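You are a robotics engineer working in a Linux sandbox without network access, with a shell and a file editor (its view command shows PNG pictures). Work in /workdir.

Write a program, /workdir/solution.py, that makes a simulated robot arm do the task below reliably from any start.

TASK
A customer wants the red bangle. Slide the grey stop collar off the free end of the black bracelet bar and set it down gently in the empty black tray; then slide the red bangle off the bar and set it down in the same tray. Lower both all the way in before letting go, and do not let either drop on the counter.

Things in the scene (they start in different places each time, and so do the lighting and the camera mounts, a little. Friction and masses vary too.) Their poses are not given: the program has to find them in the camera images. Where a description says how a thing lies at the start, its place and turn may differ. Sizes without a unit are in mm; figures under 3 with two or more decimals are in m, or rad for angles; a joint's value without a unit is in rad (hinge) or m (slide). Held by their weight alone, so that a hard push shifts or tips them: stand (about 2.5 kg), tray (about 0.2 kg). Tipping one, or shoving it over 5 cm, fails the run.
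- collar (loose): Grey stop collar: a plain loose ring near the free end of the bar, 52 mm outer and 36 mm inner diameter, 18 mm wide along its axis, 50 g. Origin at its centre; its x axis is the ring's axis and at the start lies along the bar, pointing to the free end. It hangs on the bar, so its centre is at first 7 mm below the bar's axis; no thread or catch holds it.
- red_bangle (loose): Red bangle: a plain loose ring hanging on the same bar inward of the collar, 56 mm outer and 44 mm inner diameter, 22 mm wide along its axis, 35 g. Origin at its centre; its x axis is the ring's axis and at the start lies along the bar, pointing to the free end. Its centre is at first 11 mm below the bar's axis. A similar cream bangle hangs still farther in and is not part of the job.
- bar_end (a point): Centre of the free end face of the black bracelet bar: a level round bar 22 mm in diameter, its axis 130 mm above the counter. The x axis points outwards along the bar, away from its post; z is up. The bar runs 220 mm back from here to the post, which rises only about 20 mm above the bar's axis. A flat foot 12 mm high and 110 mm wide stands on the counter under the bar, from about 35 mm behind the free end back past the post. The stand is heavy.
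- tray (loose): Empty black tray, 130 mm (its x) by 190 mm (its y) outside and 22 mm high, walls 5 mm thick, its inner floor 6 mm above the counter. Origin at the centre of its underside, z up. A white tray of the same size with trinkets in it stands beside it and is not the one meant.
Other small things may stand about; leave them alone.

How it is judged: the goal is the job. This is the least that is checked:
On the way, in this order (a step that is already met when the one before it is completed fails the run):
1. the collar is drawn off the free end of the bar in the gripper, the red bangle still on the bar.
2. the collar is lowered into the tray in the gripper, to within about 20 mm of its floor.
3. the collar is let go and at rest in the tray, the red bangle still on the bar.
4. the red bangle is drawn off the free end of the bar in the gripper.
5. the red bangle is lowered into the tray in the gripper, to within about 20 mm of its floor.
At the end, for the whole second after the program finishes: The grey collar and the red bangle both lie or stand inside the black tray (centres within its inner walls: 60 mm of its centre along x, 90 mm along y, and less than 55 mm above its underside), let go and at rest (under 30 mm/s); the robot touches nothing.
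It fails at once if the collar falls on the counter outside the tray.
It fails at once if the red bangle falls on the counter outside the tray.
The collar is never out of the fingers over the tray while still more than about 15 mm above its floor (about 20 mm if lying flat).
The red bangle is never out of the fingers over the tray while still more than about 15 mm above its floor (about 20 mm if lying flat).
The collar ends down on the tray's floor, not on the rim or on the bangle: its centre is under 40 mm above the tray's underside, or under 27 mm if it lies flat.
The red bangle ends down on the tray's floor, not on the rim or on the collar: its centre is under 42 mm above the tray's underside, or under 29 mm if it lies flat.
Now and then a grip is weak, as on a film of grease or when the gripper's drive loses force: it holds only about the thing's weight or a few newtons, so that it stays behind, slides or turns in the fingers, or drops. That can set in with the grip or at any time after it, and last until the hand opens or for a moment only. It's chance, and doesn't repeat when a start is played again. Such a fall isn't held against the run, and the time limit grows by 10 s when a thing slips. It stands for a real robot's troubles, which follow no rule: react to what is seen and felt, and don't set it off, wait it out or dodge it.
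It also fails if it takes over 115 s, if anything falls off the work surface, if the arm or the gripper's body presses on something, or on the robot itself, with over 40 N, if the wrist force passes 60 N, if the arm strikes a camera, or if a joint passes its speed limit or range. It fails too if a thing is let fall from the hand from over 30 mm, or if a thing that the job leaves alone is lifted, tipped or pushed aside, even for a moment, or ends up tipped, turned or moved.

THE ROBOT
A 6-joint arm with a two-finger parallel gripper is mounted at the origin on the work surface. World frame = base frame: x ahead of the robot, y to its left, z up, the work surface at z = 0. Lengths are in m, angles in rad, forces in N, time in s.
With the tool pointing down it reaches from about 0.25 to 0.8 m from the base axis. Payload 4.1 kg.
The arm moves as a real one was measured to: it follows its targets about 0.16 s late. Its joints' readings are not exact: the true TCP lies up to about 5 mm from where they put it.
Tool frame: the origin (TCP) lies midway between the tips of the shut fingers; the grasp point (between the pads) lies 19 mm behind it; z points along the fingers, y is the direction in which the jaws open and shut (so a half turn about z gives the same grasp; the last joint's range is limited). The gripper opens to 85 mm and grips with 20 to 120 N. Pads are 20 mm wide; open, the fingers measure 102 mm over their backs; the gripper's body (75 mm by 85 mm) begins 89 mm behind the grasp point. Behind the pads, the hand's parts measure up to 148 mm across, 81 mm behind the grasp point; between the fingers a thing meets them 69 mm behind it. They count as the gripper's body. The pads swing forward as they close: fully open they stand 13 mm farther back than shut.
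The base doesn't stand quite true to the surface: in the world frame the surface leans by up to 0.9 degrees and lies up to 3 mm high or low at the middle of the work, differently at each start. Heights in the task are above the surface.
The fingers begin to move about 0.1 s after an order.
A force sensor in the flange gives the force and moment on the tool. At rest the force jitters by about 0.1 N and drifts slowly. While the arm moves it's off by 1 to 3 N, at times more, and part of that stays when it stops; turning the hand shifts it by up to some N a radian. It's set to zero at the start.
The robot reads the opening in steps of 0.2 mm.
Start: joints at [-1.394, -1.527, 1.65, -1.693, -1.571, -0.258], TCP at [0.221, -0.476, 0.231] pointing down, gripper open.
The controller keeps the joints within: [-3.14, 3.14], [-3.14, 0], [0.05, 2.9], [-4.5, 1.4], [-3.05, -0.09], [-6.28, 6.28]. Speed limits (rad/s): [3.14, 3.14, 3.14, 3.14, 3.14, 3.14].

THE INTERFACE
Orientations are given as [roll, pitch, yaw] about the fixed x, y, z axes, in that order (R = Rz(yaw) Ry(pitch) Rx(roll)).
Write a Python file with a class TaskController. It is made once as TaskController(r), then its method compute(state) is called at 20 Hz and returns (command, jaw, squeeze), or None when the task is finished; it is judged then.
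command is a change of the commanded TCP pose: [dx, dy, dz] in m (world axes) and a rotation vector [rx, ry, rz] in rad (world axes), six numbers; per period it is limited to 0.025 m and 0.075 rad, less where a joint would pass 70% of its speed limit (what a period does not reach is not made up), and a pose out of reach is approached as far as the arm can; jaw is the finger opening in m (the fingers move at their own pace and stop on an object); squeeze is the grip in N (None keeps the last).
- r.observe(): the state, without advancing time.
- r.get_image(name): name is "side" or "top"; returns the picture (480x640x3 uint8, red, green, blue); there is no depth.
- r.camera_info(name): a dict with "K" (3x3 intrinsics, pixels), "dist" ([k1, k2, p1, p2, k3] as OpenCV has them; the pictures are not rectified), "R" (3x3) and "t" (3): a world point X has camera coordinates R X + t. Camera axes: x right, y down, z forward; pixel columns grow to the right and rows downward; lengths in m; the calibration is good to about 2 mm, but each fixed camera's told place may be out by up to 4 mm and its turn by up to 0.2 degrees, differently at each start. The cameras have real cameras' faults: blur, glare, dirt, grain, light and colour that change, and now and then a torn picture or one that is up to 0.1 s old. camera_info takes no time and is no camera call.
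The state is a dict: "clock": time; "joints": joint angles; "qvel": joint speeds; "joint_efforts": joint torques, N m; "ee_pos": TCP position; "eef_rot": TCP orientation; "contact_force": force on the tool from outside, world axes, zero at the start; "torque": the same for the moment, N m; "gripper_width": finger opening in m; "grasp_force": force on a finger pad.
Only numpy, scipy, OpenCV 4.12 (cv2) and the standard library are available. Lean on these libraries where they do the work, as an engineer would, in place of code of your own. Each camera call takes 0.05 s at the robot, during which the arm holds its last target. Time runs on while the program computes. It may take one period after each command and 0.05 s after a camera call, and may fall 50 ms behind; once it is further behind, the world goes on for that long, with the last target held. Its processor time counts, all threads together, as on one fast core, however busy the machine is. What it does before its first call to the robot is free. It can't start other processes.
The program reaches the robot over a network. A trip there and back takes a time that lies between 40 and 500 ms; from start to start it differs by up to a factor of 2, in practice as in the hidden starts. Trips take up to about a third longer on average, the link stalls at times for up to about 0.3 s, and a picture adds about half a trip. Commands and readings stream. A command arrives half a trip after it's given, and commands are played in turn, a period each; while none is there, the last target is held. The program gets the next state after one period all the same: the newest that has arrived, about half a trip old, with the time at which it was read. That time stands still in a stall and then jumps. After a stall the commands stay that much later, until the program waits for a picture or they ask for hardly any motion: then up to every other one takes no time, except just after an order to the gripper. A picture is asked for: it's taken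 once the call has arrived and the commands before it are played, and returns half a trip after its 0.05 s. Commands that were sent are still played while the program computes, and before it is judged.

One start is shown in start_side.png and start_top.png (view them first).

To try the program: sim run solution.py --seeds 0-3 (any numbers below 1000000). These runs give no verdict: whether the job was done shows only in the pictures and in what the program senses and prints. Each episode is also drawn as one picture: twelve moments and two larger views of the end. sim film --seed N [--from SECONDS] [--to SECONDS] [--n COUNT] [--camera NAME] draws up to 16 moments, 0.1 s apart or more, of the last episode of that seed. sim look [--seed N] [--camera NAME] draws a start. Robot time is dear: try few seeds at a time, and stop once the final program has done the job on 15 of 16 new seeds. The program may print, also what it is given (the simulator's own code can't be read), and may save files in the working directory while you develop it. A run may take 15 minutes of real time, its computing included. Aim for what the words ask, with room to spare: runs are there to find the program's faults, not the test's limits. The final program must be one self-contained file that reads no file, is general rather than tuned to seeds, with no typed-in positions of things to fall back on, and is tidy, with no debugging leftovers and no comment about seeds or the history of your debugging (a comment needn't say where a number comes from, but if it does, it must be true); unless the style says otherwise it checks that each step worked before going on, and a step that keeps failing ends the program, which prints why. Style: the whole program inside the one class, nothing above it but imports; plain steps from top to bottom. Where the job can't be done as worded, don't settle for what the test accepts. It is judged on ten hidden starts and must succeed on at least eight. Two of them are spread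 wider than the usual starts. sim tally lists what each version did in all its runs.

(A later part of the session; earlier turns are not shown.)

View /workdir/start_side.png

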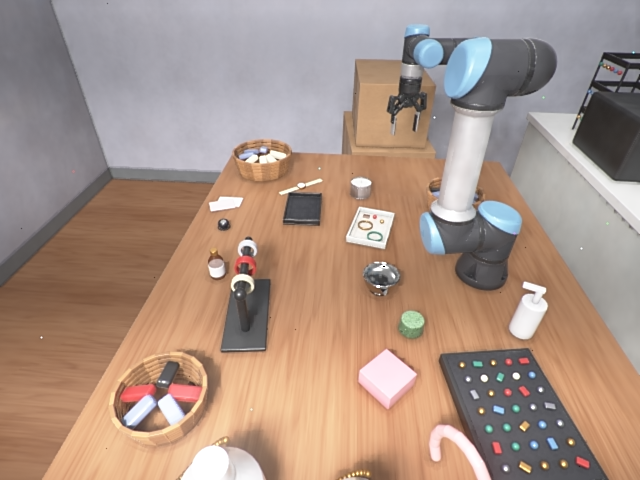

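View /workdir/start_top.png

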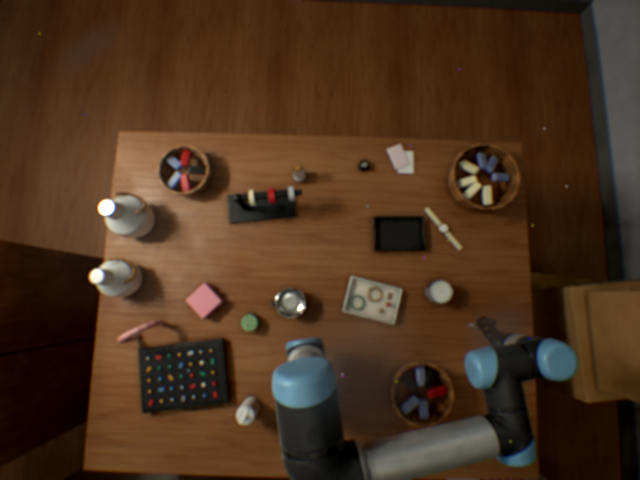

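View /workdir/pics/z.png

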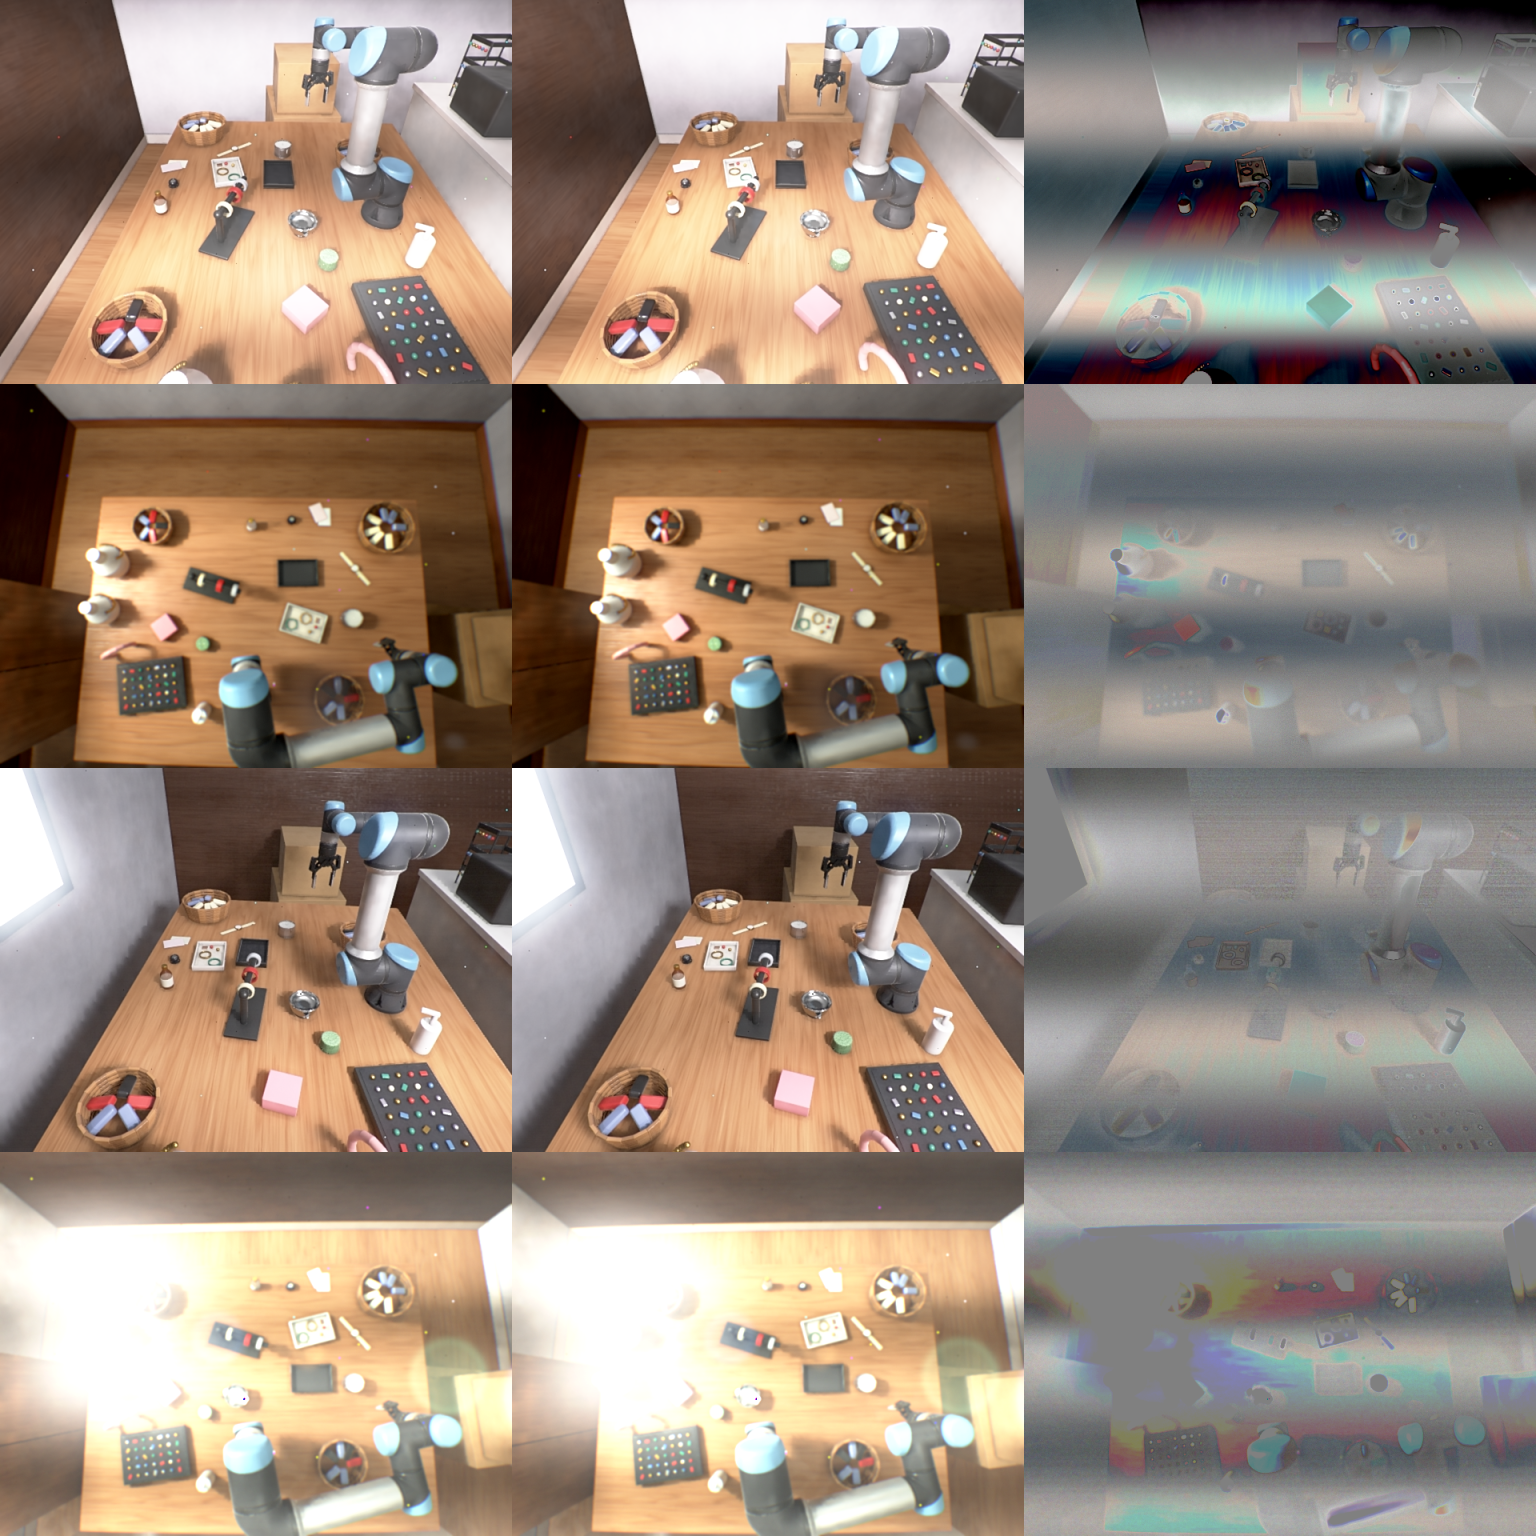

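```bash
cd /workdir; sed -i 's/np.ones((3,3)))/np.ones((s.H,s.H)))/; s/    CELL=0.0025/    CELL=0.0025; H=3/' per.py; cat > t4.py <<'E'
import pickle,time,sys,cv2,numpy as np
from per import P
np.set_printoptions(precision=1,suppress=True,linewidth=200)
for H,gam in((3,1),(6,1),(5,2.0),(9,1)):
  print(H,gam);A=[]
  for i in range(12):
    d=pickle.load(open(f'data/s{i}.pkl','rb')); p=P(d['info']);p.H=H|1
    ims={n:p.prep(n,d['img'][n]) for n in p.CAMERAS}
    q,tr,sc,dark,red=p.coarse(ims); o=[];cs=[]
    for n in p.CAMERAS:
        q2,c,seen,m=p.fit(n,255*(ims[n]/255)**gam,p.stand_parts,q,np.array([.001,.001,.01]+[.001]*3),rounds=3)
        F=np.array([p.heading(q[2]),p.heading(q[2]+np.pi/2)]);e=np.r_[q2[:2],0]
        o.append(np.r_[F[0]@e*1e3,F@(e-q2[3]*p.heading(q2[2]))*1e3,F@(e-q2[4]*p.heading(q2[2]))*1e3,q2[2]*57.3]);cs.append(c*100)
    A.append(o[0]-o[1]);print(i,o[0]-o[1],np.array(cs))
  print('mean',np.mean(A,0),'sd',np.std(A,0))
E
OMP_NUM_THREADS=1 python3 t4.py
```

```text
3 1
0 [-3.5 -9.8 -0.9 -7.3 -1.8  0.7] [50.4 56.1]
1 [-8.7 -4.1  2.9 -6.5  4.8 -1.3] [31.3 20.4]
2 [4.6 5.1 0.9 1.2 0.9 0. ] [25.7 28.7]
3 [-34.7   2.    2.4   2.7   1.    1.3] [48.5 28.6]
4 [ 4.4  0.2 -3.4  0.  -2.7 -0.5] [30.1 23.2]
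5 [ 2.8 -3.3  3.4 -3.9  1.7  1.1] [46.7 49.6]
6 [ 1.6 -2.6 -1.7 -3.1 -1.7  0. ] [32.4 39.1]
7 [ 1.  -1.8 -3.7 -2.2 -3.5 -0.3] [29.3 23.7]
8 [ 4.6 -3.4  3.4 -5.4  2.9  0.3] [37.7 38.3]
9 [18.1 14.2 -1.9 10.3 -2.6  0.4] [44.3 39.5]
10 [ 6.   2.5  2.1  0.9  2.7 -0.4] [28.9 38.4]
11 [ 9.3  2.7 -7.6  1.  -6.9 -0.7] [41.7 34.4]
mean [ 0.5  0.1 -0.3 -1.  -0.4  0. ] sd [12.3  5.7  3.3  4.6  3.2  0.7]
6 1
0 [-2.  -9.3 -1.9 -7.6 -2.9  0.8] [49.2 51.7]
1 [-8.4 -4.3  2.6 -6.6  4.7 -1.5] [33.6 23.2]
2 [4.  4.9 0.7 1.1 0.8 0. ] [26.6 28.3]
3 [-34.9   1.8   2.2   3.2   1.    1.2] [45.3 26.3]
4 [ 4.8  0.3 -3.5 -0.  -2.8 -0.6] [29.9 22.2]
5 [ 2.7 -3.5  3.6 -4.1  2.   1.1] [45.6 44.8]
6 [ 3.1 -2.7 -1.9 -3.4 -2.   0. ] [31.2 36.1]
7 [ 1.  -2.  -3.8 -1.9 -3.5 -0.3] [30.7 23.2]
8 [ 3.7 -3.4  3.4 -5.4  2.8  0.3] [35.5 35.3]
9 [18.9 15.1 -2.9  9.8 -2.9 -0. ] [42.  40.6]
10 [ 6.9  2.3  2.5  0.5  3.  -0.3] [28.7 37.5]
11 [12.9  2.5 -7.   1.7 -6.5 -0.5] [38.3 31.3]
mean [ 1.1  0.1 -0.5 -1.1 -0.5  0. ] sd [12.7  5.8  3.3  4.7  3.2  0.7]
5 2.0
0 [-3.7 -7.9  1.5 -7.6  1.1  0.3] [49.  61.7]
1 [-9.4 -4.8  1.3 -6.2  3.6 -1.6] [32.2 22.2]
2 [1.4 5.3 0.8 2.2 0.5 0.2] [30.7 29.5]
3 [-35.6   1.5   3.3   2.6   1.6   1.7] [42.1 27.2]
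4 [ 2.5  0.3 -3.6  1.4 -2.9 -0.6] [31.1 24.9]
5 [ 0.1 -2.6  4.  -4.3  2.8  0.8] [41.8 40.5]
6 [ 1.  -3.  -2.5 -3.1 -2.5 -0. ] [35.3 39.9]
7 [-1.7 -1.6 -4.5 -1.9 -4.1 -0.3] [28.1 21.4]
8 [-1.4 -3.6  4.4 -5.3  3.4  0.6] [38.4 32.2]
9 [18.1 14.5 -1.2 10.  -2.1  0.5] [38.5 43.9]
10 [ 5.9  2.3  1.6  1.3  2.3 -0.5] [26.9 36.4]
11 [ 9.2  2.4 -7.4  0.6 -6.9 -0.5] [36.2 30.3]
mean [-1.1  0.2 -0.2 -0.9 -0.3  0.1] sd [12.3  5.5  3.5  4.7  3.2  0.8]
9 1
0 [-3.4 -8.3  0.4 -7.1 -1.8  1.8] [47.3 50.8]
1 [-8.  -4.2  2.7 -6.6  4.7 -1.4] [33.8 24.1]
2 [3.9 5.2 1.3 2.3 1.  0.2] [26.4 28.5]
3 [-34.9   1.4   2.5   2.7   0.9   1.6] [43.9 26.1]
4 [ 5.   0.3 -3.3  0.7 -2.7 -0.6] [29.1 22.7]
5 [ 3.  -3.6  4.  -4.3  2.3  1.2] [44.8 43.5]
6 [ 2.9 -2.9 -1.5 -2.8 -1.9  0.3] [30.2 35.5]
7 [ 0.8 -2.  -4.1 -1.9 -3.7 -0.4] [30.8 23.3]
8 [ 4.1 -3.5  3.6 -5.6  2.9  0.4] [34.5 34.5]
9 [18.2 15.2 -3.1 10.7 -3.  -0.1] [41.3 41.9]
10 [ 7.   2.4  2.5  1.1  3.2 -0.5] [28.2 36.9]
11 [10.9  3.  -7.4  1.2 -6.8 -0.6] [37.  31.6]
mean [ 0.8  0.2 -0.2 -0.8 -0.4  0.2] sd [12.5  5.7  3.5  4.8  3.3  0.9]
```

```bash
cd /workdir; sed -i 's/H=3/H=5/; s/out=np.maximum/out=np.maximum/' per.py; sed -i 's/\.astype(np.float32))\*allowed/.astype(np.float32),borderType=cv2.BORDER_CONSTANT)*allowed/; s/dark\*~foot,s.TRAY,reach)/dark*~foot,s.TRAY,reach\&(g[...,0]>0.2))/' per.py
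cat per.py > exp1.py; cat >> exp1.py <<'E'
import pickle,time
from scipy.spatial.transform import Rotation as Ro
class TaskController:
    def __init__(s,r):
        s.r=r; s.g=s.job(); s.log=[]; s.pics=[]; s.tag=''; s.jaw=.085
    def compute(s,st):
        s.st=st
        try: c=next(s.g)
        except StopIteration:
            pickle.dump((s.log,s.pics,s.p.info),open(f'/workdir/data/e_{time.time():.3f}.pkl','wb')); return None
        s.log.append((s.tag,st,s.pos.copy(),s.jaw)); return c,s.jaw,30
    def snap(s,tag):
        s.pics.append((tag,{n:s.r.get_image(n) for n in('top','side')}))
    def wait(s,t):
        for i in range(int(t*20)): yield np.zeros(6)
    def move(s,goal,yaw=None,v=.25,stop=None,lin=False):
        p0=s.pos.copy(); y0=s.yaw; yaw=y0 if yaw is None else yaw
        T=max(np.linalg.norm(goal-p0)/v,abs(yaw-y0)/.8,.3)*(1 if lin else 1.5); N=int(T*20)+1
        for i in range(1,N+1):
            if stop and stop(): return
            a=i/N; a=a if lin else a*a*(3-2*a)
            p=p0+a*(goal-p0); y=y0+a*(yaw-y0); c=np.r_[p-s.pos,0,0,y-s.yaw]; s.pos,s.yaw=p,y; yield c
    def job(s):
        s.pos=s.st['ee_pos'].copy(); s.yaw=s.st['eef_rot'][2]; home=s.pos.copy()
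        p=s.p=P({n:s.r.camera_info(n) for n in('top','side')}); UP=p.UP
        s.snap('start')
        ims={n:p.prep(n,[s.pics[0][1][n]]) for n in p.CAMERAS}
        q,(tc,ty),*_=p.coarse(ims)
        qs=[p.fit(n,ims[n],p.stand_parts,q,np.array([.001,.001,.01]+[.001]*3))[0] for n in p.CAMERAS]
        q=np.mean(qs,0); print(qs,tc,ty); ax=p.heading(q[2]); end=np.r_[q[:2],0]
        yaw=(q[2]-s.yaw+np.pi/2)%np.pi-np.pi/2+s.yaw; ty=(ty-s.yaw+np.pi/2)%np.pi-np.pi/2+s.yaw
        for k,(name,off) in enumerate((('collar',.045),('bangle',-.02))):
            ro,ri,h=p.RINGS[name]; g=end-q[3+k]*ax+(.141-ri-.019)*UP
            s.tag='over'; s.jaw=.085; yield from s.move(g+.07*UP,yaw); s.tag='down'; yield from s.move(g,v=.1); yield from s.wait(1)
            s.snap('open'); s.tag='close'; s.jaw=0.03; yield from s.wait(2); s.snap('closed')
            s.tag='lift'; yield from s.move(g+(ri-.012)*UP); yield from s.wait(1)
            s.tag='draw'; yield from s.move(s.pos+(q[3+k]+.035)*ax,v=.06); yield from s.wait(1); s.snap('off')
            slot=tc+off*p.heading(ty); s.tag='carry'; yield from s.move(slot+s.pos[2]*UP,ty)
            s.tag='lower'; yield from s.move(slot+(.006+ro-.019+.014)*UP,v=.1); yield from s.wait(1)
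            f0=s.st['contact_force'][2]; s.tag='touch'
            yield from s.move(s.pos-.03*UP,v=.005,lin=True,stop=lambda:s.st['contact_force'][2]-f0>3); s.tag='touched';yield from s.wait(1)
            s.snap('down'); s.tag='open'; s.jaw=.07; yield from s.wait(1.2); s.tag='up'; yield from s.move(s.pos*(1,1,0)+.18*UP)
            s.snap('up')
        s.tag='home'; yield from s.move(home); s.snap('home')
E
sim run exp1.py --seeds 2; mv data/e_* data/x2.pkl
cat > show.py <<'E'
import pickle,sys,numpy as np
np.set_printoptions(precision=1,suppress=True,linewidth=200)
log=pickle.load(open(sys.argv[1],'rb'))[0]; step=int(sys.argv[2]); tags=sys.argv[3:]
for i,(t,st,p,j) in enumerate(log):
    if i%step==0 and(not tags or t in tags): print(f"{t:8s}{st['clock']:6.2f}",p*1e3,(st['ee_pos']-p)*1e3,st['contact_force'],st['torque']*10,round(j*1e3),round(st['gripper_width']*1e3,1),round(st['grasp_force'],1))
E
python3 show.py data/x2.pkl 4
```

```text
seed 2: ran (63.23 s, 1.02 s of it while the program computed)
  peaks (forces smoothed over 0.04 s; joint_speed as a share of its limit): {'wrist_N': 23.02, 'joint_speed': 0.27}
  printed:
    [array([ 0.54349095, -0.01697886,  4.43149686,  0.02545301,  0.11477532,
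            0.17787348]), array([ 0.54410944, -0.01159346,  4.43240468,  0.02521572,  0.11058235,
            0.17395061])] [ 0.6725 -0.135   0.    ] 1.4660765716752369
seed 2 drawn, picture: /workdir/pics/film_13_2.png
1 run
over      0.00 [ 221.3 -475.9  231.1] [-0.2 -0.3  0. ] [0. 0. 0.] [-0.  0.  0.] 85 85.5 0.0
over      2.11 [ 225.8 -469.2  230.3] [-4.7 -6.9  0.8] [ 0.1 -0.3 -0.1] [ 0.  -0.1 -0. ] 85 85.5 0.0
over      2.32 [ 235.7 -454.7  228.6] [-14.5 -21.4   2.5] [-0.1 -0.3  0.2] [-0.1  0.1 -0. ] 85 85.5 0.0
over      2.46 [ 250.2 -433.2  226.1] [-28.1 -41.5   4.9] [-0.3 -0.7 -0.3] [-0.2  0.2  0. ] 85 85.0 0.0
over      2.69 [ 268.8 -405.9  222.9] [-40.8 -60.3   7. ] [-0.6 -0.8  0.1] [-0.3  0.2  0.2] 85 85.0 0.0
over      2.90 [ 290.6 -373.7  219.1] [-51.3 -75.8   8.9] [-1.1  0.2 -0.6] [-0.2  0.1  0. ] 85 85.0 0.0
over      3.11 [ 315.  -337.7  214.9] [-59.4 -87.9  10.3] [-0.  -0.4  0.1] [-0.2  0.2  0. ] 85 85.0 0.0
over      3.29 [ 341.2 -299.1  210.3] [ -67.8 -100.5   11.8] [ 0.2 -1.6 -0.6] [-0.1  0.2  0.2] 85 85.0 0.0
over      3.51 [ 368.6 -258.7  205.6] [ -70.8 -105.1   12.4] [ 0.4 -0.5  0.9] [-0.1  0.1  0. ] 85 85.0 0.0
over      3.72 [ 396.4 -217.6  200.8] [ -72.6 -107.9   12.7] [-0.7 -1.9  0.6] [-0.  -0.   0.1] 85 85.0 0.0
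over      3.92 [ 424. -177.  196.] [ -74.4 -110.6   13. ] [-0.7 -0.3  0.7] [-0.1  0.1  0.1] 85 85.0 0.0
over      4.12 [ 450.6 -137.8  191.4] [ -74.7 -111.3   13.1] [-1.4 -1.9  0.8] [ 0.1 -0.   0.1] 85 85.0 0.0
over      4.33 [ 475.5 -101.1  187.1] [ -70.9 -105.6   12.4] [ 0.4 -1.5 -0.3] [ 0.2 -0.2  0.2] 85 85.0 0.0
over      4.47 [498.  -67.8 183.2] [ -74.3 -110.4   13. ] [-2.  -0.3  0.9] [ 0.  -0.   0.2] 85 85.0 0.0
over      4.67 [517.4 -39.2 179.8] [ -69.1 -102.8   12.1] [-0.3 -1.   1.2] [ 0.2 -0.3  0.2] 85 85.0 0.0
over      4.88 [533.  -16.2 177.1] [-57.8 -86.1  10.2] [ 0.1 -2.1  0.8] [ 0.4 -0.3  0.2] 85 85.0 0.0
over      5.12 [544.1   0.2 175.2] [-45.3 -67.1   7.9] [-1.3 -2.3 -0.7] [ 0.3 -0.2  0.2] 85 85.0 0.0
over      5.30 [550.    8.9 174.1] [-37.  -55.    6.5] [-1.6 -1.1 -0.9] [ 0.2 -0.1  0.2] 85 85.0 0.0
down      5.51 [550.8  10.1 172.4] [-21.2 -31.5   5.4] [-2.8 -1.4 -0.1] [ 0.5 -0.4  0.4] 85 85.0 0.0
down      5.72 [550.8  10.1 161.2] [ -8.8 -13.1  14.3] [-0.7 -1.9  0.5] [ 0.6 -0.4  0.2] 85 85.0 0.0
down      5.92 [550.8  10.1 143.8] [-2.  -3.  30.6] [-1.7 -1.6  0.2] [ 0.7 -0.4  0.3] 85 85.0 0.0
down      6.12 [550.8  10.1 125. ] [-0.1 -0.3 47.2] [-1.2 -1.4  0.5] [ 0.3 -0.2  0.4] 85 85.0 0.0
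down      6.28 [550.8  10.1 110.1] [ 0.1 -0.1 55.1] [-1.3 -1.9  0.2] [ 0.2 -0.2  0.3] 85 85.0 0.0
down      6.42 [550.8  10.1 104. ] [ 0.1 -0.  51.5] [-1.4 -1.4  0.2] [ 0.3 -0.2  0.1] 85 85.0 0.0
down      6.70 [550.8  10.1 104. ] [ 0.1 -0.  25.9] [-0.7 -1.1 -0.6] [ 0.3 -0.2  0.3] 85 85.0 0.0
down      6.92 [550.8  10.1 104. ] [-0.  -0.   8.9] [-1.3 -1.5  0.8] [ 0.2 -0.2  0.2] 85 85.0 0.0
down      7.12 [550.8  10.1 104. ] [-0.1  0.   1.2] [-1.1 -1.5  0.1] [ 0.3 -0.2  0.4] 85 85.0 0.0
down      7.29 [550.8  10.1 104. ] [-0.   0.   0.1] [-1.8 -1.5  0.5] [ 0.1 -0.2  0.3] 85 85.0 0.0
down      7.48 [550.8  10.1 104. ] [-0.  0.  0.] [-1.7 -1.2  0.3] [ 0.3 -0.2  0.3] 85 85.0 0.0
close     8.74 [550.8  10.1 104. ] [ 0. -0.  0.] [-1.7 -1.2  0.2] [ 0.2 -0.1  0.3] 30 85.0 0.0
close     8.94 [550.8  10.1 104. ] [ 0. -0.  0.] [-1.7 -1.3  0.4] [ 0.2 -0.1  0.3] 30 85.0 0.0
close     9.19 [550.8  10.1 104. ] [-0.  0.  0.] [-1.6 -1.3  0.3] [ 0.3 -0.3  0.3] 30 66.6 0.0
close     9.41 [550.8  10.1 104. ] [-0.1  0.1  0. ] [-3.8 -0.7  2. ] [1.8 5.5 0.1] 30 49.7 33.1
close     9.57 [550.8  10.1 104. ] [-0.1  0.1  0. ] [-3.7 -0.8  1.9] [1.7 5.4 0.2] 30 49.7 33.1
close     9.79 [550.8  10.1 104. ] [-0.1  0.1  0. ] [-3.6 -0.7  2.2] [2.  5.5 0.1] 30 49.7 33.1
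close     9.97 [550.8  10.1 104. ] [-0.1  0.1  0. ] [-3.4 -0.9  2. ] [1.8 5.3 0.2] 30 49.7 33.1
close    10.20 [550.8  10.1 104. ] [-0.1  0.1  0. ] [-3.7 -0.8  2.2] [1.8 5.4 0.2] 30 49.7 33.1
close    10.41 [550.8  10.1 104. ] [-0.1  0.1  0. ] [-3.6 -0.6  2.2] [1.8 5.5 0.2] 30 49.7 33.1
close    10.58 [550.8  10.1 104. ] [-0.1  0.1  0. ] [-3.4 -1.1  1.9] [1.9 5.4 0.2] 30 49.7 33.1
lift     11.88 [550.8  10.1 106.1] [-0.1  0.1 -2.1] [-3.6 -0.9  1.9] [1.8 5.4 0.1] 30 49.7 33.1
lift     12.08 [550.8  10.1 109.4] [-0.1  0.1 -5.4] [-3.6 -0.9  2.2] [1.7 5.5 0.2] 30 49.7 33.1
lift     12.29 [550.8  10.1 110. ] [-0.1  0.  -5.2] [-1.4 -1.5 -0.7] [ 0.2 -0.3  0.2] 30 49.7 33.0
lift     12.45 [550.8  10.1 110. ] [-0.1  0.  -3.1] [-1.2 -1.5 -0.7] [ 0.2 -0.3  0.3] 30 49.7 33.0
lift     12.68 [550.8  10.1 110. ] [-0.   0.  -0.7] [-1.5 -1.6 -0.6] [ 0.3 -0.4  0.3] 30 49.7 33.0
lift     12.84 [550.8  10.1 110. ] [-0.   0.  -0.1] [-1.1 -1.5 -0.7] [ 0.4 -0.3  0.4] 30 49.7 33.0
lift     13.08 [550.8  10.1 110. ] [-0.   0.  -0.1] [-1.3 -1.8 -1. ] [ 0.2 -0.3  0.3] 30 49.7 33.0
draw     13.28 [550.6   9.4 110. ] [ 0.2  0.7 -0.1] [-1.4 -1.5 -0.5] [ 0.3 -0.2  0.3] 30 49.7 33.0
draw     13.42 [549.2   4.4 110. ] [ 1.6  5.7 -0.1] [-1.6 -1.7 -0.8] [ 0.3 -0.3  0.3] 30 49.7 33.0
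draw     13.66 [546.7  -4.1 110. ] [ 4.  14.1 -0.1] [-1.4 -1.5 -0.7] [ 0.3 -0.3  0.2] 30 49.7 33.0
draw     13.89 [543.7 -14.7 110. ] [ 6.5 22.7 -0.1] [-1.3 -1.3 -0.7] [ 0.4 -0.4  0.2] 30 49.7 33.0
draw     14.01 [540.5 -25.9 110. ] [ 8.8 30.8 -0.1] [-1.7 -1.6 -0.9] [ 0.4 -0.4  0.3] 30 49.7 33.0
draw     14.28 [537.5 -36.1 110. ] [ 8.7 30.4 -0. ] [-1.2 -0.8 -1. ] [ 0.5 -0.3  0.2] 30 49.7 33.0
draw     14.44 [535.3 -43.9 110. ] [ 8.9 30.9 -0.1] [-1.1 -1.3 -0.2] [ 0.3 -0.2  0.2] 30 49.7 33.0
draw     14.69 [534.2 -47.7 110. ] [ 6.1 21.2 -0. ] [-0.9 -1.2 -0.4] [ 0.3 -0.2  0.3] 30 49.7 33.0
draw     14.89 [534.1 -47.9 110. ] [ 3.3 11.4 -0.1] [-1.2 -0.9 -0.7] [ 0.2 -0.3  0.2] 30 49.7 33.0
draw     15.08 [534.1 -47.9 110. ] [ 1.2  4.3 -0.1] [-1.9 -0.9 -0.5] [-0.  -0.2  0.1] 30 49.7 33.0
draw     15.23 [534.1 -47.9 110. ] [ 0.3  1.1 -0.1] [-1.5 -1.3 -0.5] [ 0.1 -0.   0.4] 30 49.7 33.0
draw     15.44 [534.1 -47.9 110. ] [-0.   0.1 -0.1] [-1.  -0.9 -0.4] [ 0.2 -0.2  0.3] 30 49.7 33.0
draw     15.68 [534.1 -47.9 110. ] [-0.   0.  -0.1] [-1.1 -0.8 -0.4] [ 0.2 -0.2  0.2] 30 49.7 33.0
carry    16.87 [540.3 -54.1 110. ] [-6.3  6.2 -0.1] [-1.3 -1.2 -0.3] [ 0.2 -0.3  0.2] 30 49.7 33.0
carry    17.18 [563.7 -77.1 110. ] [-29.7  29.2  -0.1] [-1.2 -1.  -0.5] [ 0.2 -0.2  0.2] 30 49.7 33.0
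carry    17.30 [ 596.6 -109.5  110. ] [-62.1  61.2  -0. ] [-1.7 -0.6 -0.4] [0.6 0.4 0.1] 30 49.7 33.0
carry    17.57 [ 630.5 -143.   110. ] [-83.9  82.9   0.1] [-1.4 -0.4 -0.7] [0.9 0.5 0.2] 30 49.7 33.0
carry    17.75 [ 657.1 -169.2  110. ] [-87.5  86.6   0.2] [-2.5 -1.6 -2.7] [0.6 0.2 0.1] 30 49.7 33.0
carry    17.92 [ 667.8 -179.8  110. ] [-71.1  70.6   0.3] [-1.5 -2.2 -0.4] [ 0.3 -0.1  0.2] 30 49.7 33.0
lower    18.18 [ 667.8 -179.8  104.3] [-29.4  29.3   5.9] [ 0.6 -2.2 -0.5] [-0.3 -0.7  0.2] 30 49.7 33.0
lower    18.38 [ 667.8 -179.8   89.9] [-7.5  7.4 20. ] [-0.2 -1.7 -0.3] [-0.7 -1.1  0.2] 30 49.7 33.0
lower    18.55 [ 667.8 -179.8   71. ] [-1.   0.9 38.1] [-1.1 -0.6 -1.1] [-0.1 -0.5  0.1] 30 49.7 33.0
lower    18.76 [ 667.8 -179.8   51.5] [-0.1  0.1 49.7] [-1.1 -0.6 -0.2] [ 0.3 -0.1  0.1] 30 49.7 33.0
lower    18.97 [ 667.8 -179.8   35.6] [ 0.1 -0.  50.3] [-0.8 -0.4 -0.7] [ 0.2 -0.1  0.3] 30 49.7 33.0
lower    19.15 [ 667.8 -179.8   27.4] [ 0.  -0.  41.2] [-0.6 -1.3 -0.1] [ 0.2 -0.2  0.2] 30 49.7 33.0
lower    19.37 [ 667.8 -179.8   27. ] [-0.1  0.1 23.1] [-0.8 -1.2 -0.7] [ 0.3 -0.1  0.2] 30 49.7 33.0
lower    19.55 [ 667.8 -179.8   27. ] [-0.   0.  11.7] [-0.9 -1.1 -0.8] [ 0.2 -0.2  0.1] 30 49.7 33.0
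lower    19.74 [ 667.8 -179.8   27. ] [-0.1  0.1  2.4] [-1.1 -1.2 -0.8] [ 0.2 -0.1  0.3] 30 49.7 33.0
lower    19.95 [ 667.8 -179.8   27. ] [-0.1  0.   0.1] [-0.5 -1.2 -0.7] [ 0.2 -0.3  0.1] 30 49.7 33.0
lower    20.12 [ 667.8 -179.8   27. ] [-0.   0.  -0.1] [-0.7 -1.2 -0.8] [ 0.3 -0.2  0.2] 30 49.7 33.0
touch    20.38 [ 667.8 -179.8   26.3] [-0.   0.   0.7] [-0.7 -1.2 -0.9] [ 0.1 -0.3  0.1] 30 49.7 33.0
touch    20.57 [ 667.8 -179.8   25.3] [-0.   0.   1.7] [-0.7 -1.1 -0.7] [ 0.2 -0.1  0.2] 30 49.7 33.0
touch    20.77 [ 667.8 -179.8   24.3] [-0.   0.   2.6] [-1.  -0.9 -0.7] [ 0.2 -0.2  0.1] 30 49.7 33.0
touch    20.87 [ 667.8 -179.8   23.3] [-0.   0.   3.3] [-0.9 -1.6 -0.7] [ 0.2 -0.3  0.2] 30 49.7 33.0
touch    21.18 [ 667.8 -179.8   22.3] [-0.   0.   2.8] [-1.  -0.8 -0.4] [ 0.2 -0.2  0.2] 30 49.7 33.0
touch    21.33 [ 667.8 -179.8   21.3] [-0.  0.  3.] [-1.  -0.8 -0.3] [ 0.2 -0.2  0.1] 30 49.7 33.0
touch    21.54 [ 667.8 -179.8   20.3] [-0.  0.  3.] [-0.7 -0.8 -0.6] [ 0.3 -0.2  0.2] 30 49.7 33.0
touch    21.77 [ 667.8 -179.8   19.3] [-0.   0.   2.8] [-1.  -1.2 -0.3] [ 0.2 -0.2  0.2] 30 49.7 33.0
touch    21.91 [ 667.8 -179.8   18.3] [-0.   0.   3.1] [-0.8 -1.5 -0.5] [ 0.3 -0.3  0.2] 30 49.7 33.0
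touch    22.07 [ 667.8 -179.8   17.3] [-0.   0.   3.3] [-0.5 -1.7 -0.2] [ 0.4 -0.2  0.2] 30 49.7 33.0
touch    22.28 [ 667.8 -179.8   16.3] [-0.   0.   3.2] [-0.9 -1.2 -0. ] [ 0.3 -0.1  0.2] 30 49.7 33.0
touch    22.57 [ 667.8 -179.8   15.3] [-0.   0.   2.8] [-0.8 -1.6 -0.6] [ 0.3 -0.2  0.3] 30 49.7 33.0
touch    22.77 [ 667.8 -179.8   14.4] [-0.   0.   2.8] [-1.  -1.9 -0.2] [ 0.3 -0.2  0.2] 30 49.7 33.0
touch    22.87 [ 667.8 -179.8   13.4] [-0.   0.   3.3] [-0.8 -1.5 -0.3] [ 0.3 -0.2  0.3] 30 49.7 33.0
touch    23.16 [ 667.8 -179.8   12.4] [-0.   0.   2.9] [-1.  -1.4  0.1] [ 0.1 -0.2  0.2] 30 49.7 33.0
touch    23.29 [ 667.8 -179.8   11.4] [-0.   0.   3.2] [-1.1 -1.3  0.2] [ 0.2 -0.2  0.3] 30 49.7 33.0
touch    23.56 [ 667.8 -179.8   10.4] [-0.   0.   2.9] [-0.9 -1.6 -0. ] [ 0.2 -0.1  0.2] 30 49.7 33.0
touch    23.72 [ 667.8 -179.8    9.4] [-0.   0.   3.1] [-1.3 -1.3  0.1] [ 0.3 -0.3  0.2] 30 49.7 33.0
touched  23.97 [ 667.8 -179.8    8.7] [ 0.  -0.   2.8] [-1.9 -1.   3.2] [1.1 2.  0.2] 30 49.7 33.3
touched  24.11 [ 667.8 -179.8    8.7] [ 0.3 -0.1  2.6] [-2.7 -0.1  8.9] [2.3 6.  0.1] 30 49.7 33.7
touched  24.37 [ 667.8 -179.8    8.7] [ 0.7 -0.4  2.3] [-4.6  0.2 18.3] [ 4.2 12.7  0. ] 30 49.7 34.5
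touched  24.52 [ 667.8 -179.8    8.7] [ 0.9 -0.5  2.2] [-5.5  0.5 21.9] [ 4.9 15.  -0. ] 30 49.7 34.8
touched  24.76 [ 667.8 -179.8    8.7] [ 1.  -0.5  2.1] [-5.6  0.5 22.5] [ 4.9 15.3 -0. ] 30 49.7 34.9
open     24.97 [ 667.8 -179.8    8.7] [ 1.  -0.5  2.2] [-5.6  0.6 22.4] [ 5.  15.3 -0. ] 70 49.7 34.9
open     26.30 [ 667.8 -179.8    8.7] [ 1.  -0.5  2.2] [-5.5  0.5 22.6] [ 5.  15.4  0.1] 70 49.7 34.9
open     26.37 [ 667.8 -179.8    8.7] [ 1.  -0.5  2.2] [-5.6  0.4 22.2] [ 5.  15.4 -0. ] 70 49.7 34.9
open     26.71 [ 667.8 -179.8    8.7] [-0.  0.  0.] [-1.1 -1.6  0.2] [ 0.2 -0.1  0.3] 70 69.9 0.0
open     26.87 [ 667.8 -179.8    8.7] [-0.  0.  0.] [-1.1 -1.8  0.3] [ 0.3 -0.1  0.4] 70 69.9 0.0
open     27.09 [ 667.8 -179.8    8.7] [-0. -0.  0.] [-1.2 -2.   0.5] [ 0.3 -0.2  0.2] 70 69.9 0.0
up       27.28 [ 667.8 -179.8    9.8] [-0.   0.  -1.1] [-1.1 -1.6  0.3] [ 0.3 -0.1  0.3] 70 69.9 0.0
up       27.49 [ 667.8 -179.8   33.2] [ -0.    0.  -24.5] [-1.  -1.7  0.4] [ 0.3 -0.1  0.4] 70 69.9 0.0
up       27.68 [ 667.8 -179.8   76.1] [ -0.    0.  -67.4] [-1.  -2.   0.5] [ 0.2 -0.2  0.3] 70 69.9 0.0
up       27.82 [ 667.8 -179.8  124.3] [  -0.2    0.1 -113.1] [-1.7 -1.8 -0.9] [ 0.3 -0.1  0.3] 70 69.9 0.0
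up       28.05 [ 667.8 -179.8  163.7] [  -0.1    0.  -128.9] [-1.5 -2.6 -1.6] [ 0.2 -0.3  0.2] 70 69.9 0.0
up       28.22 [ 667.8 -179.8  180. ] [   0.2   -0.1 -111.5] [-0.3 -2.5 -0.3] [ 0.2 -0.3  0.3] 70 69.9 0.0
over     29.68 [ 664.4 -169.8  179.6] [ 3.4 -9.9  0.4] [-0.9 -1.3 -0.2] [ 0.2 -0.2  0.2] 85 69.9 0.0
over     29.82 [ 655.5 -143.4  178.7] [ 12.3 -36.4   1.3] [-0.9 -1.   0.1] [ 0.2 -0.2  0.3] 85 69.9 0.0
over     30.07 [ 642.5 -105.3  177.3] [ 24.6 -72.6   2.6] [-0.5 -2.3 -0.4] [-0.2 -0.3  0.2] 85 83.5 0.0
over     30.27 [627.3 -60.4 175.6] [  35.5 -104.7    3.8] [-1.  -2.2  0.1] [-0.5 -0.5  0.2] 85 85.0 0.0
over     30.48 [611.5 -13.8 173.9] [  41.  -120.3    4.4] [-1.5 -2.5  1. ] [-0.3 -0.4  0.3] 85 85.0 0.0
over     30.63 [596.7  29.9 172.3] [  46.  -134.8    5. ] [-1.8 -2.2 -0. ] [-0.  -0.3  0.2] 85 85.0 0.0
over     30.88 [584.6  65.5 171. ] [  39.9 -116.4    4.4] [-1.2 -2.3 -0.2] [ 0.3 -0.2  0.3] 85 85.0 0.0
over     31.04 [576.9  88.3 170.2] [  37.3 -109.     4.2] [-1.5 -0.1 -0.6] [1.9 0.4 0.3] 85 85.0 0.0
down     31.26 [575.   94.  169.5] [ 30.9 -90.5   3.7] [-0.1 -2.3 -0.7] [-0.4 -0.4  0.3] 85 85.0 0.0
down     31.43 [575.  94. 160.] [ 19.5 -56.7  12.1] [-0.4 -2.5  0.9] [ 0.5 -0.2  0.3] 85 85.0 0.0
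down     31.67 [575.   94.  142.4] [  6.9 -19.7  28.3] [-0.8 -1.9  0.6] [0.9 0.  0.3] 85 85.0 0.0
down     31.86 [575.   94.  122.7] [ 1.3 -3.7 47.4] [-1.2 -0.7 -0.1] [0.9 0.  0.2] 85 85.0 0.0
down     32.07 [575.   94.  106.7] [ 0.1 -0.3 59.7] [-1.4 -1.4  0.1] [ 0.4 -0.1  0.3] 85 85.0 0.0
down     32.27 [575.  94. 100.] [ 0.1 -0.  52.9] [-1.  -1.2  0.7] [ 0.2 -0.2  0.2] 85 85.0 0.0
down     32.45 [575.  94. 100.] [ 0.1 -0.  36.7] [-1.9 -0.8  0.4] [ 0.3 -0.1  0.3] 85 85.0 0.0
down     32.67 [575.  94. 100.] [ 0.  -0.  15.9] [-1.2 -1.   0. ] [ 0.3 -0.2  0.3] 85 85.0 0.0
down     32.83 [575.  94. 100.] [-0.   0.   5.3] [-1.9 -1.1  0.3] [ 0.3 -0.2  0.2] 85 85.0 0.0
down     33.06 [575.  94. 100.] [-0.   0.   0.4] [-1.4 -1.6  0.5] [ 0.2 -0.1  0.2] 85 85.0 0.0
down     33.29 [575.  94. 100.] [-0.  0.  0.] [-1.5 -1.5  0.4] [ 0.2 -0.2  0.3] 85 85.0 0.0
close    34.47 [575.  94. 100.] [ 0. -0.  0.] [-1.4 -1.3  0.5] [ 0.2 -0.2  0.2] 30 85.0 0.0
close    34.73 [575.  94. 100.] [-0.  0.  0.] [-1.4 -1.4  0.4] [ 0.3 -0.2  0.3] 30 85.0 0.0
close    34.91 [575.  94. 100.] [-0.  0.  0.] [-1.4 -1.6  0. ] [ 0.3 -0.3  0.3] 30 74.1 0.0
close    35.16 [575.  94. 100.] [ 0.3 -0.   0.5] [-1.2 -1.6  5.1] [ 0.4 -0.7  0.3] 30 54.4 30.8
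close    35.30 [575.  94. 100.] [ 0.4 -0.   0.5] [-1.3 -1.3  5. ] [ 0.4 -0.7  0.4] 30 54.4 30.8
close    35.53 [575.  94. 100.] [ 0.3 -0.   0.5] [-1.3 -1.1  5.2] [ 0.4 -0.7  0.3] 30 54.4 30.8
close    35.72 [575.  94. 100.] [ 0.4 -0.   0.5] [-1.1 -1.7  5. ] [ 0.4 -0.8  0.3] 30 54.4 30.8
close    35.88 [575.  94. 100.] [ 0.3 -0.   0.5] [-0.9 -1.6  5.2] [ 0.4 -0.8  0.3] 30 54.4 30.8
close    36.14 [575.  94. 100.] [ 0.3 -0.   0.5] [-1.  -1.5  5.2] [ 0.3 -0.7  0.3] 30 54.4 30.8
close    36.36 [575.  94. 100.] [ 0.4 -0.   0.5] [-1.1 -1.7  5.1] [ 0.5 -0.7  0.4] 30 54.4 30.8
lift     37.56 [575.   94.  103.5] [ 0.4 -0.  -3. ] [-1.  -1.3  5.1] [ 0.4 -0.8  0.3] 30 54.4 30.8
lift     37.78 [575.  94. 109.] [ 0.4 -0.  -8.5] [-0.9 -1.4  5.1] [ 0.5 -0.6  0.3] 30 54.4 30.8
lift     37.98 [575.  94. 110.] [ 0.4 -0.  -9.5] [-0.9 -1.4  5.3] [ 0.4 -0.7  0.3] 30 54.4 30.8
lift     38.18 [575.  94. 110.] [-0.1  0.  -8.8] [-1.2 -1.5 -0.8] [ 0.3 -0.2  0.2] 30 54.4 31.6
lift     38.39 [575.  94. 110.] [-0.   0.  -3.9] [-1.3 -1.3 -0.6] [ 0.2 -0.4  0.3] 30 54.4 31.6
lift     38.57 [575.  94. 110.] [ 0.   0.  -0.7] [-1.3 -1.4 -0.7] [ 0.3 -0.3  0.3] 30 54.4 31.6
lift     38.81 [575.  94. 110.] [-0.   0.  -0.1] [-1.2 -1.1 -0.7] [ 0.3 -0.2  0.2] 30 54.4 31.6
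draw     39.01 [574.9  93.7 110. ] [ 0.1  0.3 -0. ] [-1.3 -1.1 -0.5] [ 0.3 -0.3  0.3] 30 54.4 31.6
draw     39.17 [574.2  91.3 110. ] [ 0.7  2.7 -0. ] [-1.6 -1.3 -0.5] [ 0.3 -0.2  0.3] 30 54.4 31.6
draw     39.41 [572.9  86.9 110. ] [ 2.   7.1 -0. ] [-1.3 -1.3 -0.6] [ 0.2 -0.3  0.3] 30 54.4 31.6
draw     39.59 [571.2  80.7 110. ] [ 3.7 12.9 -0. ] [-1.4 -1.3 -0.7] [ 0.3 -0.2  0.3] 30 54.4 31.6
draw     39.73 [568.9  72.9 110. ] [ 5.5 19.3 -0. ] [-1.4 -1.4 -0.2] [ 0.2 -0.3  0.2] 30 54.4 31.6
draw     39.99 [566.3  63.8 110. ] [ 6.7 23.2 -0. ] [-1.5 -0.9 -0.5] [ 0.4 -0.3  0.2] 30 54.4 31.6
draw     40.20 [563.4  53.7 110. ] [ 7.7 26.9 -0. ] [-1.4 -1.8 -0.3] [ 0.4 -0.3  0.4] 30 54.4 31.6
draw     40.30 [560.3  42.9 110. ] [ 9.8 34.  -0. ] [-1.1 -0.7 -0.9] [ 0.3 -0.3  0.3] 30 54.4 31.6
draw     40.55 [557.   31.6 110. ] [ 9.9 34.6 -0. ] [-1.4 -0.8 -0.5] [ 0.4 -0.2  0.2] 30 54.4 31.6
draw     40.77 [553.7  20.2 110. ] [10.2 35.4 -0. ] [-1.4 -0.7 -0.2] [ 0.3 -0.2  0.2] 30 54.4 31.6
draw     40.99 [550.4   8.7 110. ] [10.  34.7 -0. ] [-0.8 -0.8  0. ] [ 0.2 -0.3  0.2] 30 54.4 31.6
draw     41.20 [547.2  -2.3 110. ] [ 9.8 34.1 -0. ] [-1.5 -1.2 -0. ] [ 0.2 -0.1  0.2] 30 54.4 31.6
draw     41.38 [544.2 -12.8 110. ] [10.  34.6 -0. ] [-2.1 -1.2 -0.8] [ 0.2 -0.1  0.2] 30 54.4 31.6
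draw     41.59 [541.5 -22.4 110. ] [ 9.2 31.8 -0. ] [-0.9 -1.3 -0.8] [ 0.2 -0.4  0.2] 30 54.4 31.6
draw     41.77 [539.  -30.9 110. ] [ 8.8 30.6 -0. ] [-2.2 -1.  -0.9] [ 0.2 -0.2  0.3] 30 54.4 31.6
draw     41.98 [537.  -37.9 110. ] [ 7.7 26.6 -0. ] [-1.6 -0.7 -0.2] [ 0.1 -0.2  0.3] 30 54.4 31.6
draw     42.19 [535.4 -43.3 110. ] [ 6.2 21.5 -0. ] [-1.1 -0.9 -0.7] [ 0.1 -0.2  0.3] 30 54.4 31.6
draw     42.39 [534.5 -46.7 110. ] [ 4.7 16.4 -0. ] [-0.8 -1.8 -0.1] [ 0.1 -0.1  0.3] 30 54.4 31.6
draw     42.58 [534.1 -47.9 110. ] [ 3.2 11.  -0. ] [-0.9 -1.1 -0.1] [ 0.1 -0.2  0.2] 30 54.4 31.6
draw     42.79 [534.1 -47.9 110. ] [ 1.4  5.1 -0. ] [-1.7 -1.2 -0.5] [ 0.2 -0.1  0.3] 30 54.4 31.6
draw     42.98 [534.1 -47.9 110. ] [ 0.5  1.7 -0. ] [-1.6 -1.5 -0.5] [ 0.2 -0.3  0.2] 30 54.4 31.6
draw     43.20 [534.1 -47.9 110. ] [ 0.   0.2 -0. ] [-1.6 -1.3 -0.5] [ 0.1 -0.2  0.1] 30 54.4 31.6
draw     43.38 [534.1 -47.9 110. ] [-0.  0. -0.] [-1.6 -1.4 -0.7] [ 0.3 -0.4  0.3] 30 54.4 31.6
draw     43.59 [534.1 -47.9 110. ] [-0.  0. -0.] [-1.5 -1.3 -0.4] [ 0.2 -0.3  0.3] 30 54.4 31.6
carry    44.92 [550.2 -55.6 110. ] [-16.1   7.7  -0. ] [-1.4 -1.3 -0.4] [ 0.1 -0.3  0.2] 30 54.4 31.6
carry    45.07 [587.9 -73.6 110. ] [-53.8  25.7  -0. ] [-1.4 -1.1 -0.7] [ 0.3 -0.3  0.3] 30 54.4 31.6
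carry    45.29 [631.4 -94.5 110. ] [-93.8  44.9  -0. ] [-1.6 -0.3 -0.5] [ 0.3 -0.3  0.2] 30 54.4 31.6
carry    45.48 [ 665.2 -110.6  110. ] [-110.2   52.8    0.2] [-3.1 -0.3 -1.5] [0.8 0.7 0.3] 30 54.4 31.6
lower    45.72 [ 674.6 -115.1  109.6] [-75.6  36.3   0.8] [-1.2 -1.2  0. ] [ 0.3 -0.1  0.2] 30 54.4 31.6
lower    45.85 [ 674.6 -115.1  101.6] [-50.3  24.1   8.6] [-2.5 -1.2 -0.3] [ 0.2 -0.1  0.2] 30 54.4 31.6
lower    46.12 [ 674.6 -115.1   86.1] [-10.    4.7  24. ] [-1.2 -1.9 -0.6] [-0.4 -1.5  0.2] 30 54.4 31.6
lower    46.27 [ 674.6 -115.1   67.1] [-1.6  0.7 42.2] [-0.9 -1.3 -0.5] [-0.1 -0.8  0.3] 30 54.4 31.6
lower    46.51 [ 674.6 -115.1   48.6] [-0.1  0.  51.8] [-1.4 -1.2 -0.1] [ 0.1 -0.1  0.2] 30 54.4 31.6
lower    46.72 [ 674.6 -115.1   34.6] [ 0.1 -0.  49.8] [-1.5 -1.7 -0.3] [ 0.2 -0.2  0.2] 30 54.4 31.6
lower    46.91 [ 674.6 -115.1   29. ] [ 0.  -0.  37.5] [-1.  -1.7 -0. ] [ 0.3 -0.1  0.2] 30 54.4 31.6
lower    47.11 [ 674.6 -115.1   29. ] [-0.   0.  19.4] [-1.3 -0.8 -1.3] [ 0.2 -0.3  0.2] 30 54.4 31.6
lower    47.31 [ 674.6 -115.1   29. ] [-0.  0.  6.] [-0.4 -1.1 -0.6] [ 0.2 -0.2  0.2] 30 54.4 31.6
lower    47.51 [ 674.6 -115.1   29. ] [-0.1  0.   0.6] [-1.2 -1.2 -0.2] [ 0.3 -0.1  0.1] 30 54.4 31.6
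lower    47.73 [ 674.6 -115.1   29. ] [-0.  0. -0.] [-0.8 -1.3  0.2] [ 0.2 -0.1  0.1] 30 54.4 31.6
lower    47.87 [ 674.6 -115.1   29. ] [-0.  0. -0.] [-1.1 -1.2 -0.2] [ 0.2 -0.2  0.2] 30 54.4 31.6
touch    48.10 [ 674.6 -115.1   28. ] [-0.  0.  1.] [-0.8 -1.4  0. ] [ 0.2 -0.1  0.2] 30 54.4 31.6
touch    48.31 [ 674.6 -115.1   27. ] [-0.   0.   1.9] [-0.8 -1.3 -0.4] [ 0.3 -0.2  0.2] 30 54.4 31.6
touch    48.52 [ 674.6 -115.1   26. ] [-0.   0.   2.5] [-0.7 -1.4  0.2] [ 0.3 -0.2  0.2] 30 54.4 31.6
touch    48.68 [ 674.6 -115.1   25. ] [-0.   0.   2.8] [-0.9 -1.1 -0.4] [ 0.3 -0.1  0.2] 30 54.4 31.6
touch    48.86 [ 674.6 -115.1   24. ] [-0.  0.  3.] [-1.1 -1.5 -0.1] [ 0.2 -0.2  0.2] 30 54.4 31.6
touch    49.10 [ 674.6 -115.1   23. ] [-0.   0.   2.8] [-1.1 -0.9 -0.1] [ 0.3 -0.3  0.2] 30 54.4 31.6
touch    49.28 [ 674.6 -115.1   22.1] [-0.   0.   2.9] [-1.  -1.  -0.2] [ 0.2 -0.2  0.2] 30 54.4 31.6
touch    49.52 [ 674.6 -115.1   21.1] [-0.   0.   2.7] [-0.7 -1.3 -0.6] [ 0.2 -0.1  0.3] 30 54.4 31.6
touch    49.70 [ 674.6 -115.1   20.1] [-0.   0.   2.8] [-0.8 -0.7 -0.4] [ 0.2 -0.2  0.3] 30 54.4 31.6
touch    49.91 [ 674.6 -115.1   19.1] [-0.   0.   2.7] [-1.1 -1.1 -0.2] [ 0.2 -0.2  0.1] 30 54.4 31.6
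touch    50.12 [ 674.6 -115.1   18.1] [-0.   0.   2.7] [-0.8 -1.2 -0.4] [ 0.2 -0.2  0.2] 30 54.4 31.6
touch    50.32 [ 674.6 -115.1   17.1] [-0.   0.   2.7] [-0.9 -0.9 -0. ] [ 0.2 -0.2  0.2] 30 54.4 31.6
touch    50.52 [ 674.6 -115.1   16.1] [-0.   0.   2.7] [-0.8 -1.1  0. ] [ 0.2 -0.2  0.2] 30 54.4 31.6
touch    50.69 [ 674.6 -115.1   15.1] [-0.   0.   2.8] [-0.8 -0.9 -0.3] [ 0.1 -0.2  0.1] 30 54.4 31.6
touch    50.91 [ 674.6 -115.1   14.1] [-0.   0.   2.7] [-0.7 -0.9 -0.1] [ 0.1 -0.1  0.1] 30 54.4 31.6
touch    51.11 [ 674.6 -115.1   13.1] [-0.   0.   2.7] [-0.9 -0.7 -0.2] [ 0.2 -0.2  0.1] 30 54.4 31.6
touch    51.24 [ 674.6 -115.1   12.1] [-0.   0.   3.1] [-1.1 -0.8 -0.5] [ 0.2 -0.1  0.1] 30 54.4 31.6
touch    51.52 [ 674.6 -115.1   11.1] [ 0.  -0.   2.8] [-1.5 -0.5  2.8] [0.9 2.  0.1] 30 54.4 31.9
touched  51.66 [ 674.6 -115.1   11.1] [ 0.3 -0.1  2.6] [-2.7 -0.6  8.7] [1.9 6.1 0.1] 30 54.4 32.3
touched  51.92 [ 674.6 -115.1   11.1] [ 0.8 -0.3  2.3] [-4.8  0.5 18.8] [ 3.5 13.3 -0. ] 30 54.4 33.2
touched  52.04 [ 674.6 -115.1   11.1] [ 0.9 -0.4  2.2] [-4.9  0.3 21.9] [ 3.8 14.8  0.1] 30 54.4 33.5
touched  52.29 [ 674.6 -115.1   11.1] [ 1.  -0.4  2.2] [-5.4  0.7 22.5] [ 3.9 15.9  0.1] 30 54.4 33.5
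touched  52.50 [ 674.6 -115.1   11.1] [ 1.  -0.4  2.2] [-5.5  0.5 23. ] [ 4.  15.9 -0. ] 30 54.4 33.5
open     53.86 [ 674.6 -115.1   11.1] [ 1.  -0.4  2.2] [-5.6  0.6 22.7] [ 4.1 15.9 -0.1] 70 54.4 33.5
open     54.06 [ 674.6 -115.1   11.1] [ 1.  -0.4  2.2] [-5.6  0.8 22.9] [ 4.1 16.  -0.1] 70 54.4 33.5
open     54.26 [ 674.6 -115.1   11.1] [ 0.1 -0.   0.5] [-0.9 -1.2 -0. ] [0.3 0.  0.2] 70 66.6 0.0
open     54.46 [ 674.6 -115.1   11.1] [-0.  0.  0.] [-0.8 -0.8  0.1] [ 0.1 -0.2  0.2] 70 69.9 0.0
open     54.62 [ 674.6 -115.1   11.1] [-0.  0.  0.] [-0.8 -1.1  0.4] [ 0.1 -0.2  0.2] 70 69.9 0.0
open     54.83 [ 674.6 -115.1   11.1] [-0.  0.  0.] [-0.9 -1.   0.1] [-0.  -0.1  0.2] 70 69.9 0.0
up       55.03 [ 674.6 -115.1   27.2] [ -0.   0. -16.] [-0.9 -1.3 -0.1] [ 0.1 -0.2  0.2] 70 69.9 0.0
up       55.24 [ 674.6 -115.1   66. ] [ -0.    0.  -54.8] [-0.9 -1.   0.3] [ 0.1 -0.1  0.2] 70 69.9 0.0
up       55.46 [ 674.6 -115.1  113.5] [ -0.2   0.1 -99.4] [-0.2 -1.1 -1.3] [ 0.2 -0.2  0.2] 70 69.9 0.0
up       55.62 [ 674.6 -115.1  155.8] [  -0.1    0.  -125.7] [-0.6 -1.2 -1.6] [ 0.1 -0.3  0.2] 70 69.9 0.0
up       55.80 [ 674.6 -115.1  178.9] [   0.2   -0.1 -114.3] [-0.9 -0.6 -0.5] [ 0.2 -0.2  0.2] 70 69.9 0.0
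home     57.21 [ 672.2 -117.   180.3] [ 2.4  1.9 -0.3] [-0.7 -1.  -0.4] [ 0.1 -0.2  0.2] 70 69.9 0.0
home     57.42 [ 661.9 -125.2  181.4] [12.7 10.1 -1.4] [-0.9 -1.2 -0.2] [ 0.1 -0.2  0.1] 70 69.9 0.0
home     57.62 [ 644.5 -139.1  183.4] [29.7 23.6 -3.4] [-0.6 -1.3 -0.1] [ 0.3 -0.5  0.2] 70 69.9 0.0
home     57.77 [ 621.  -157.7  186. ] [49.8 39.7 -5.7] [-0.7 -0.8  0.1] [ 0.5 -0.5  0.1] 70 69.9 0.0
home     58.02 [ 592.5 -180.5  189.3] [63.8 50.8 -7.2] [-0.8 -1.   0. ] [ 0.5 -0.5  0.2] 70 69.9 0.0
home     58.20 [ 559.9 -206.4  192.9] [79.9 63.5 -9. ] [-1.  -0.9 -1.1] [ 0.3 -0.4  0.1] 70 69.9 0.0
home     58.36 [ 524.2 -234.8  197. ] [ 97.   77.  -10.9] [-1.  -0.4  0.5] [ 0.2 -0.3  0.3] 70 69.9 0.0
home     58.60 [ 486.6 -264.8  201.2] [100.8  79.9 -11.3] [ 0.4 -0.4  0.3] [ 0.4 -0.3  0.2] 70 69.9 0.0
home     58.83 [ 447.9 -295.6  205.6] [103.9  82.3 -11.6] [-1.  -0.  -0.5] [0.  0.1 0.2] 70 69.9 0.0
home     59.00 [ 409.2 -326.4  209.9] [117.   92.7 -13.1] [-0.1 -1.4 -0.7] [ 0.5 -0.5  0.3] 70 69.9 0.0
home     59.21 [ 371.5 -356.4  214.2] [117.1  92.6 -13.1] [-1.  -0.9 -0.1] [ 0.3 -0.2  0.2] 70 69.9 0.0
home     59.37 [ 335.8 -384.8  218.2] [122.4  96.8 -13.7] [-2.4 -0.9  0.4] [ 0.1 -0.1  0.1] 70 69.9 0.0
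home     59.62 [ 303.2 -410.8  221.9] [106.8  84.3 -11.9] [-1.  -1.7  0.6] [ 0.1 -0.1  0.1] 70 69.9 0.0
home     59.77 [ 274.7 -433.5  225.1] [107.   84.5 -12. ] [ 0.1 -2.2 -0.3] [ 0.  -0.1  0.1] 70 69.9 0.0
home     60.02 [ 251.2 -452.2  227.8] [84.2 66.5 -9.4] [-0.6 -0.5 -0.7] [-0.  -0.   0.2] 70 69.9 0.0
home     60.21 [ 233.8 -466.   229.7] [71.7 56.6 -8. ] [-0.5 -1.   0.9] [-0.1  0.2  0.1] 70 69.9 0.0
home     60.42 [ 223.6 -474.2  230.9] [52.1 41.2 -5.9] [ 0.2 -0.5  1.1] [-0.1  0.2  0.2] 70 69.9 0.0
```

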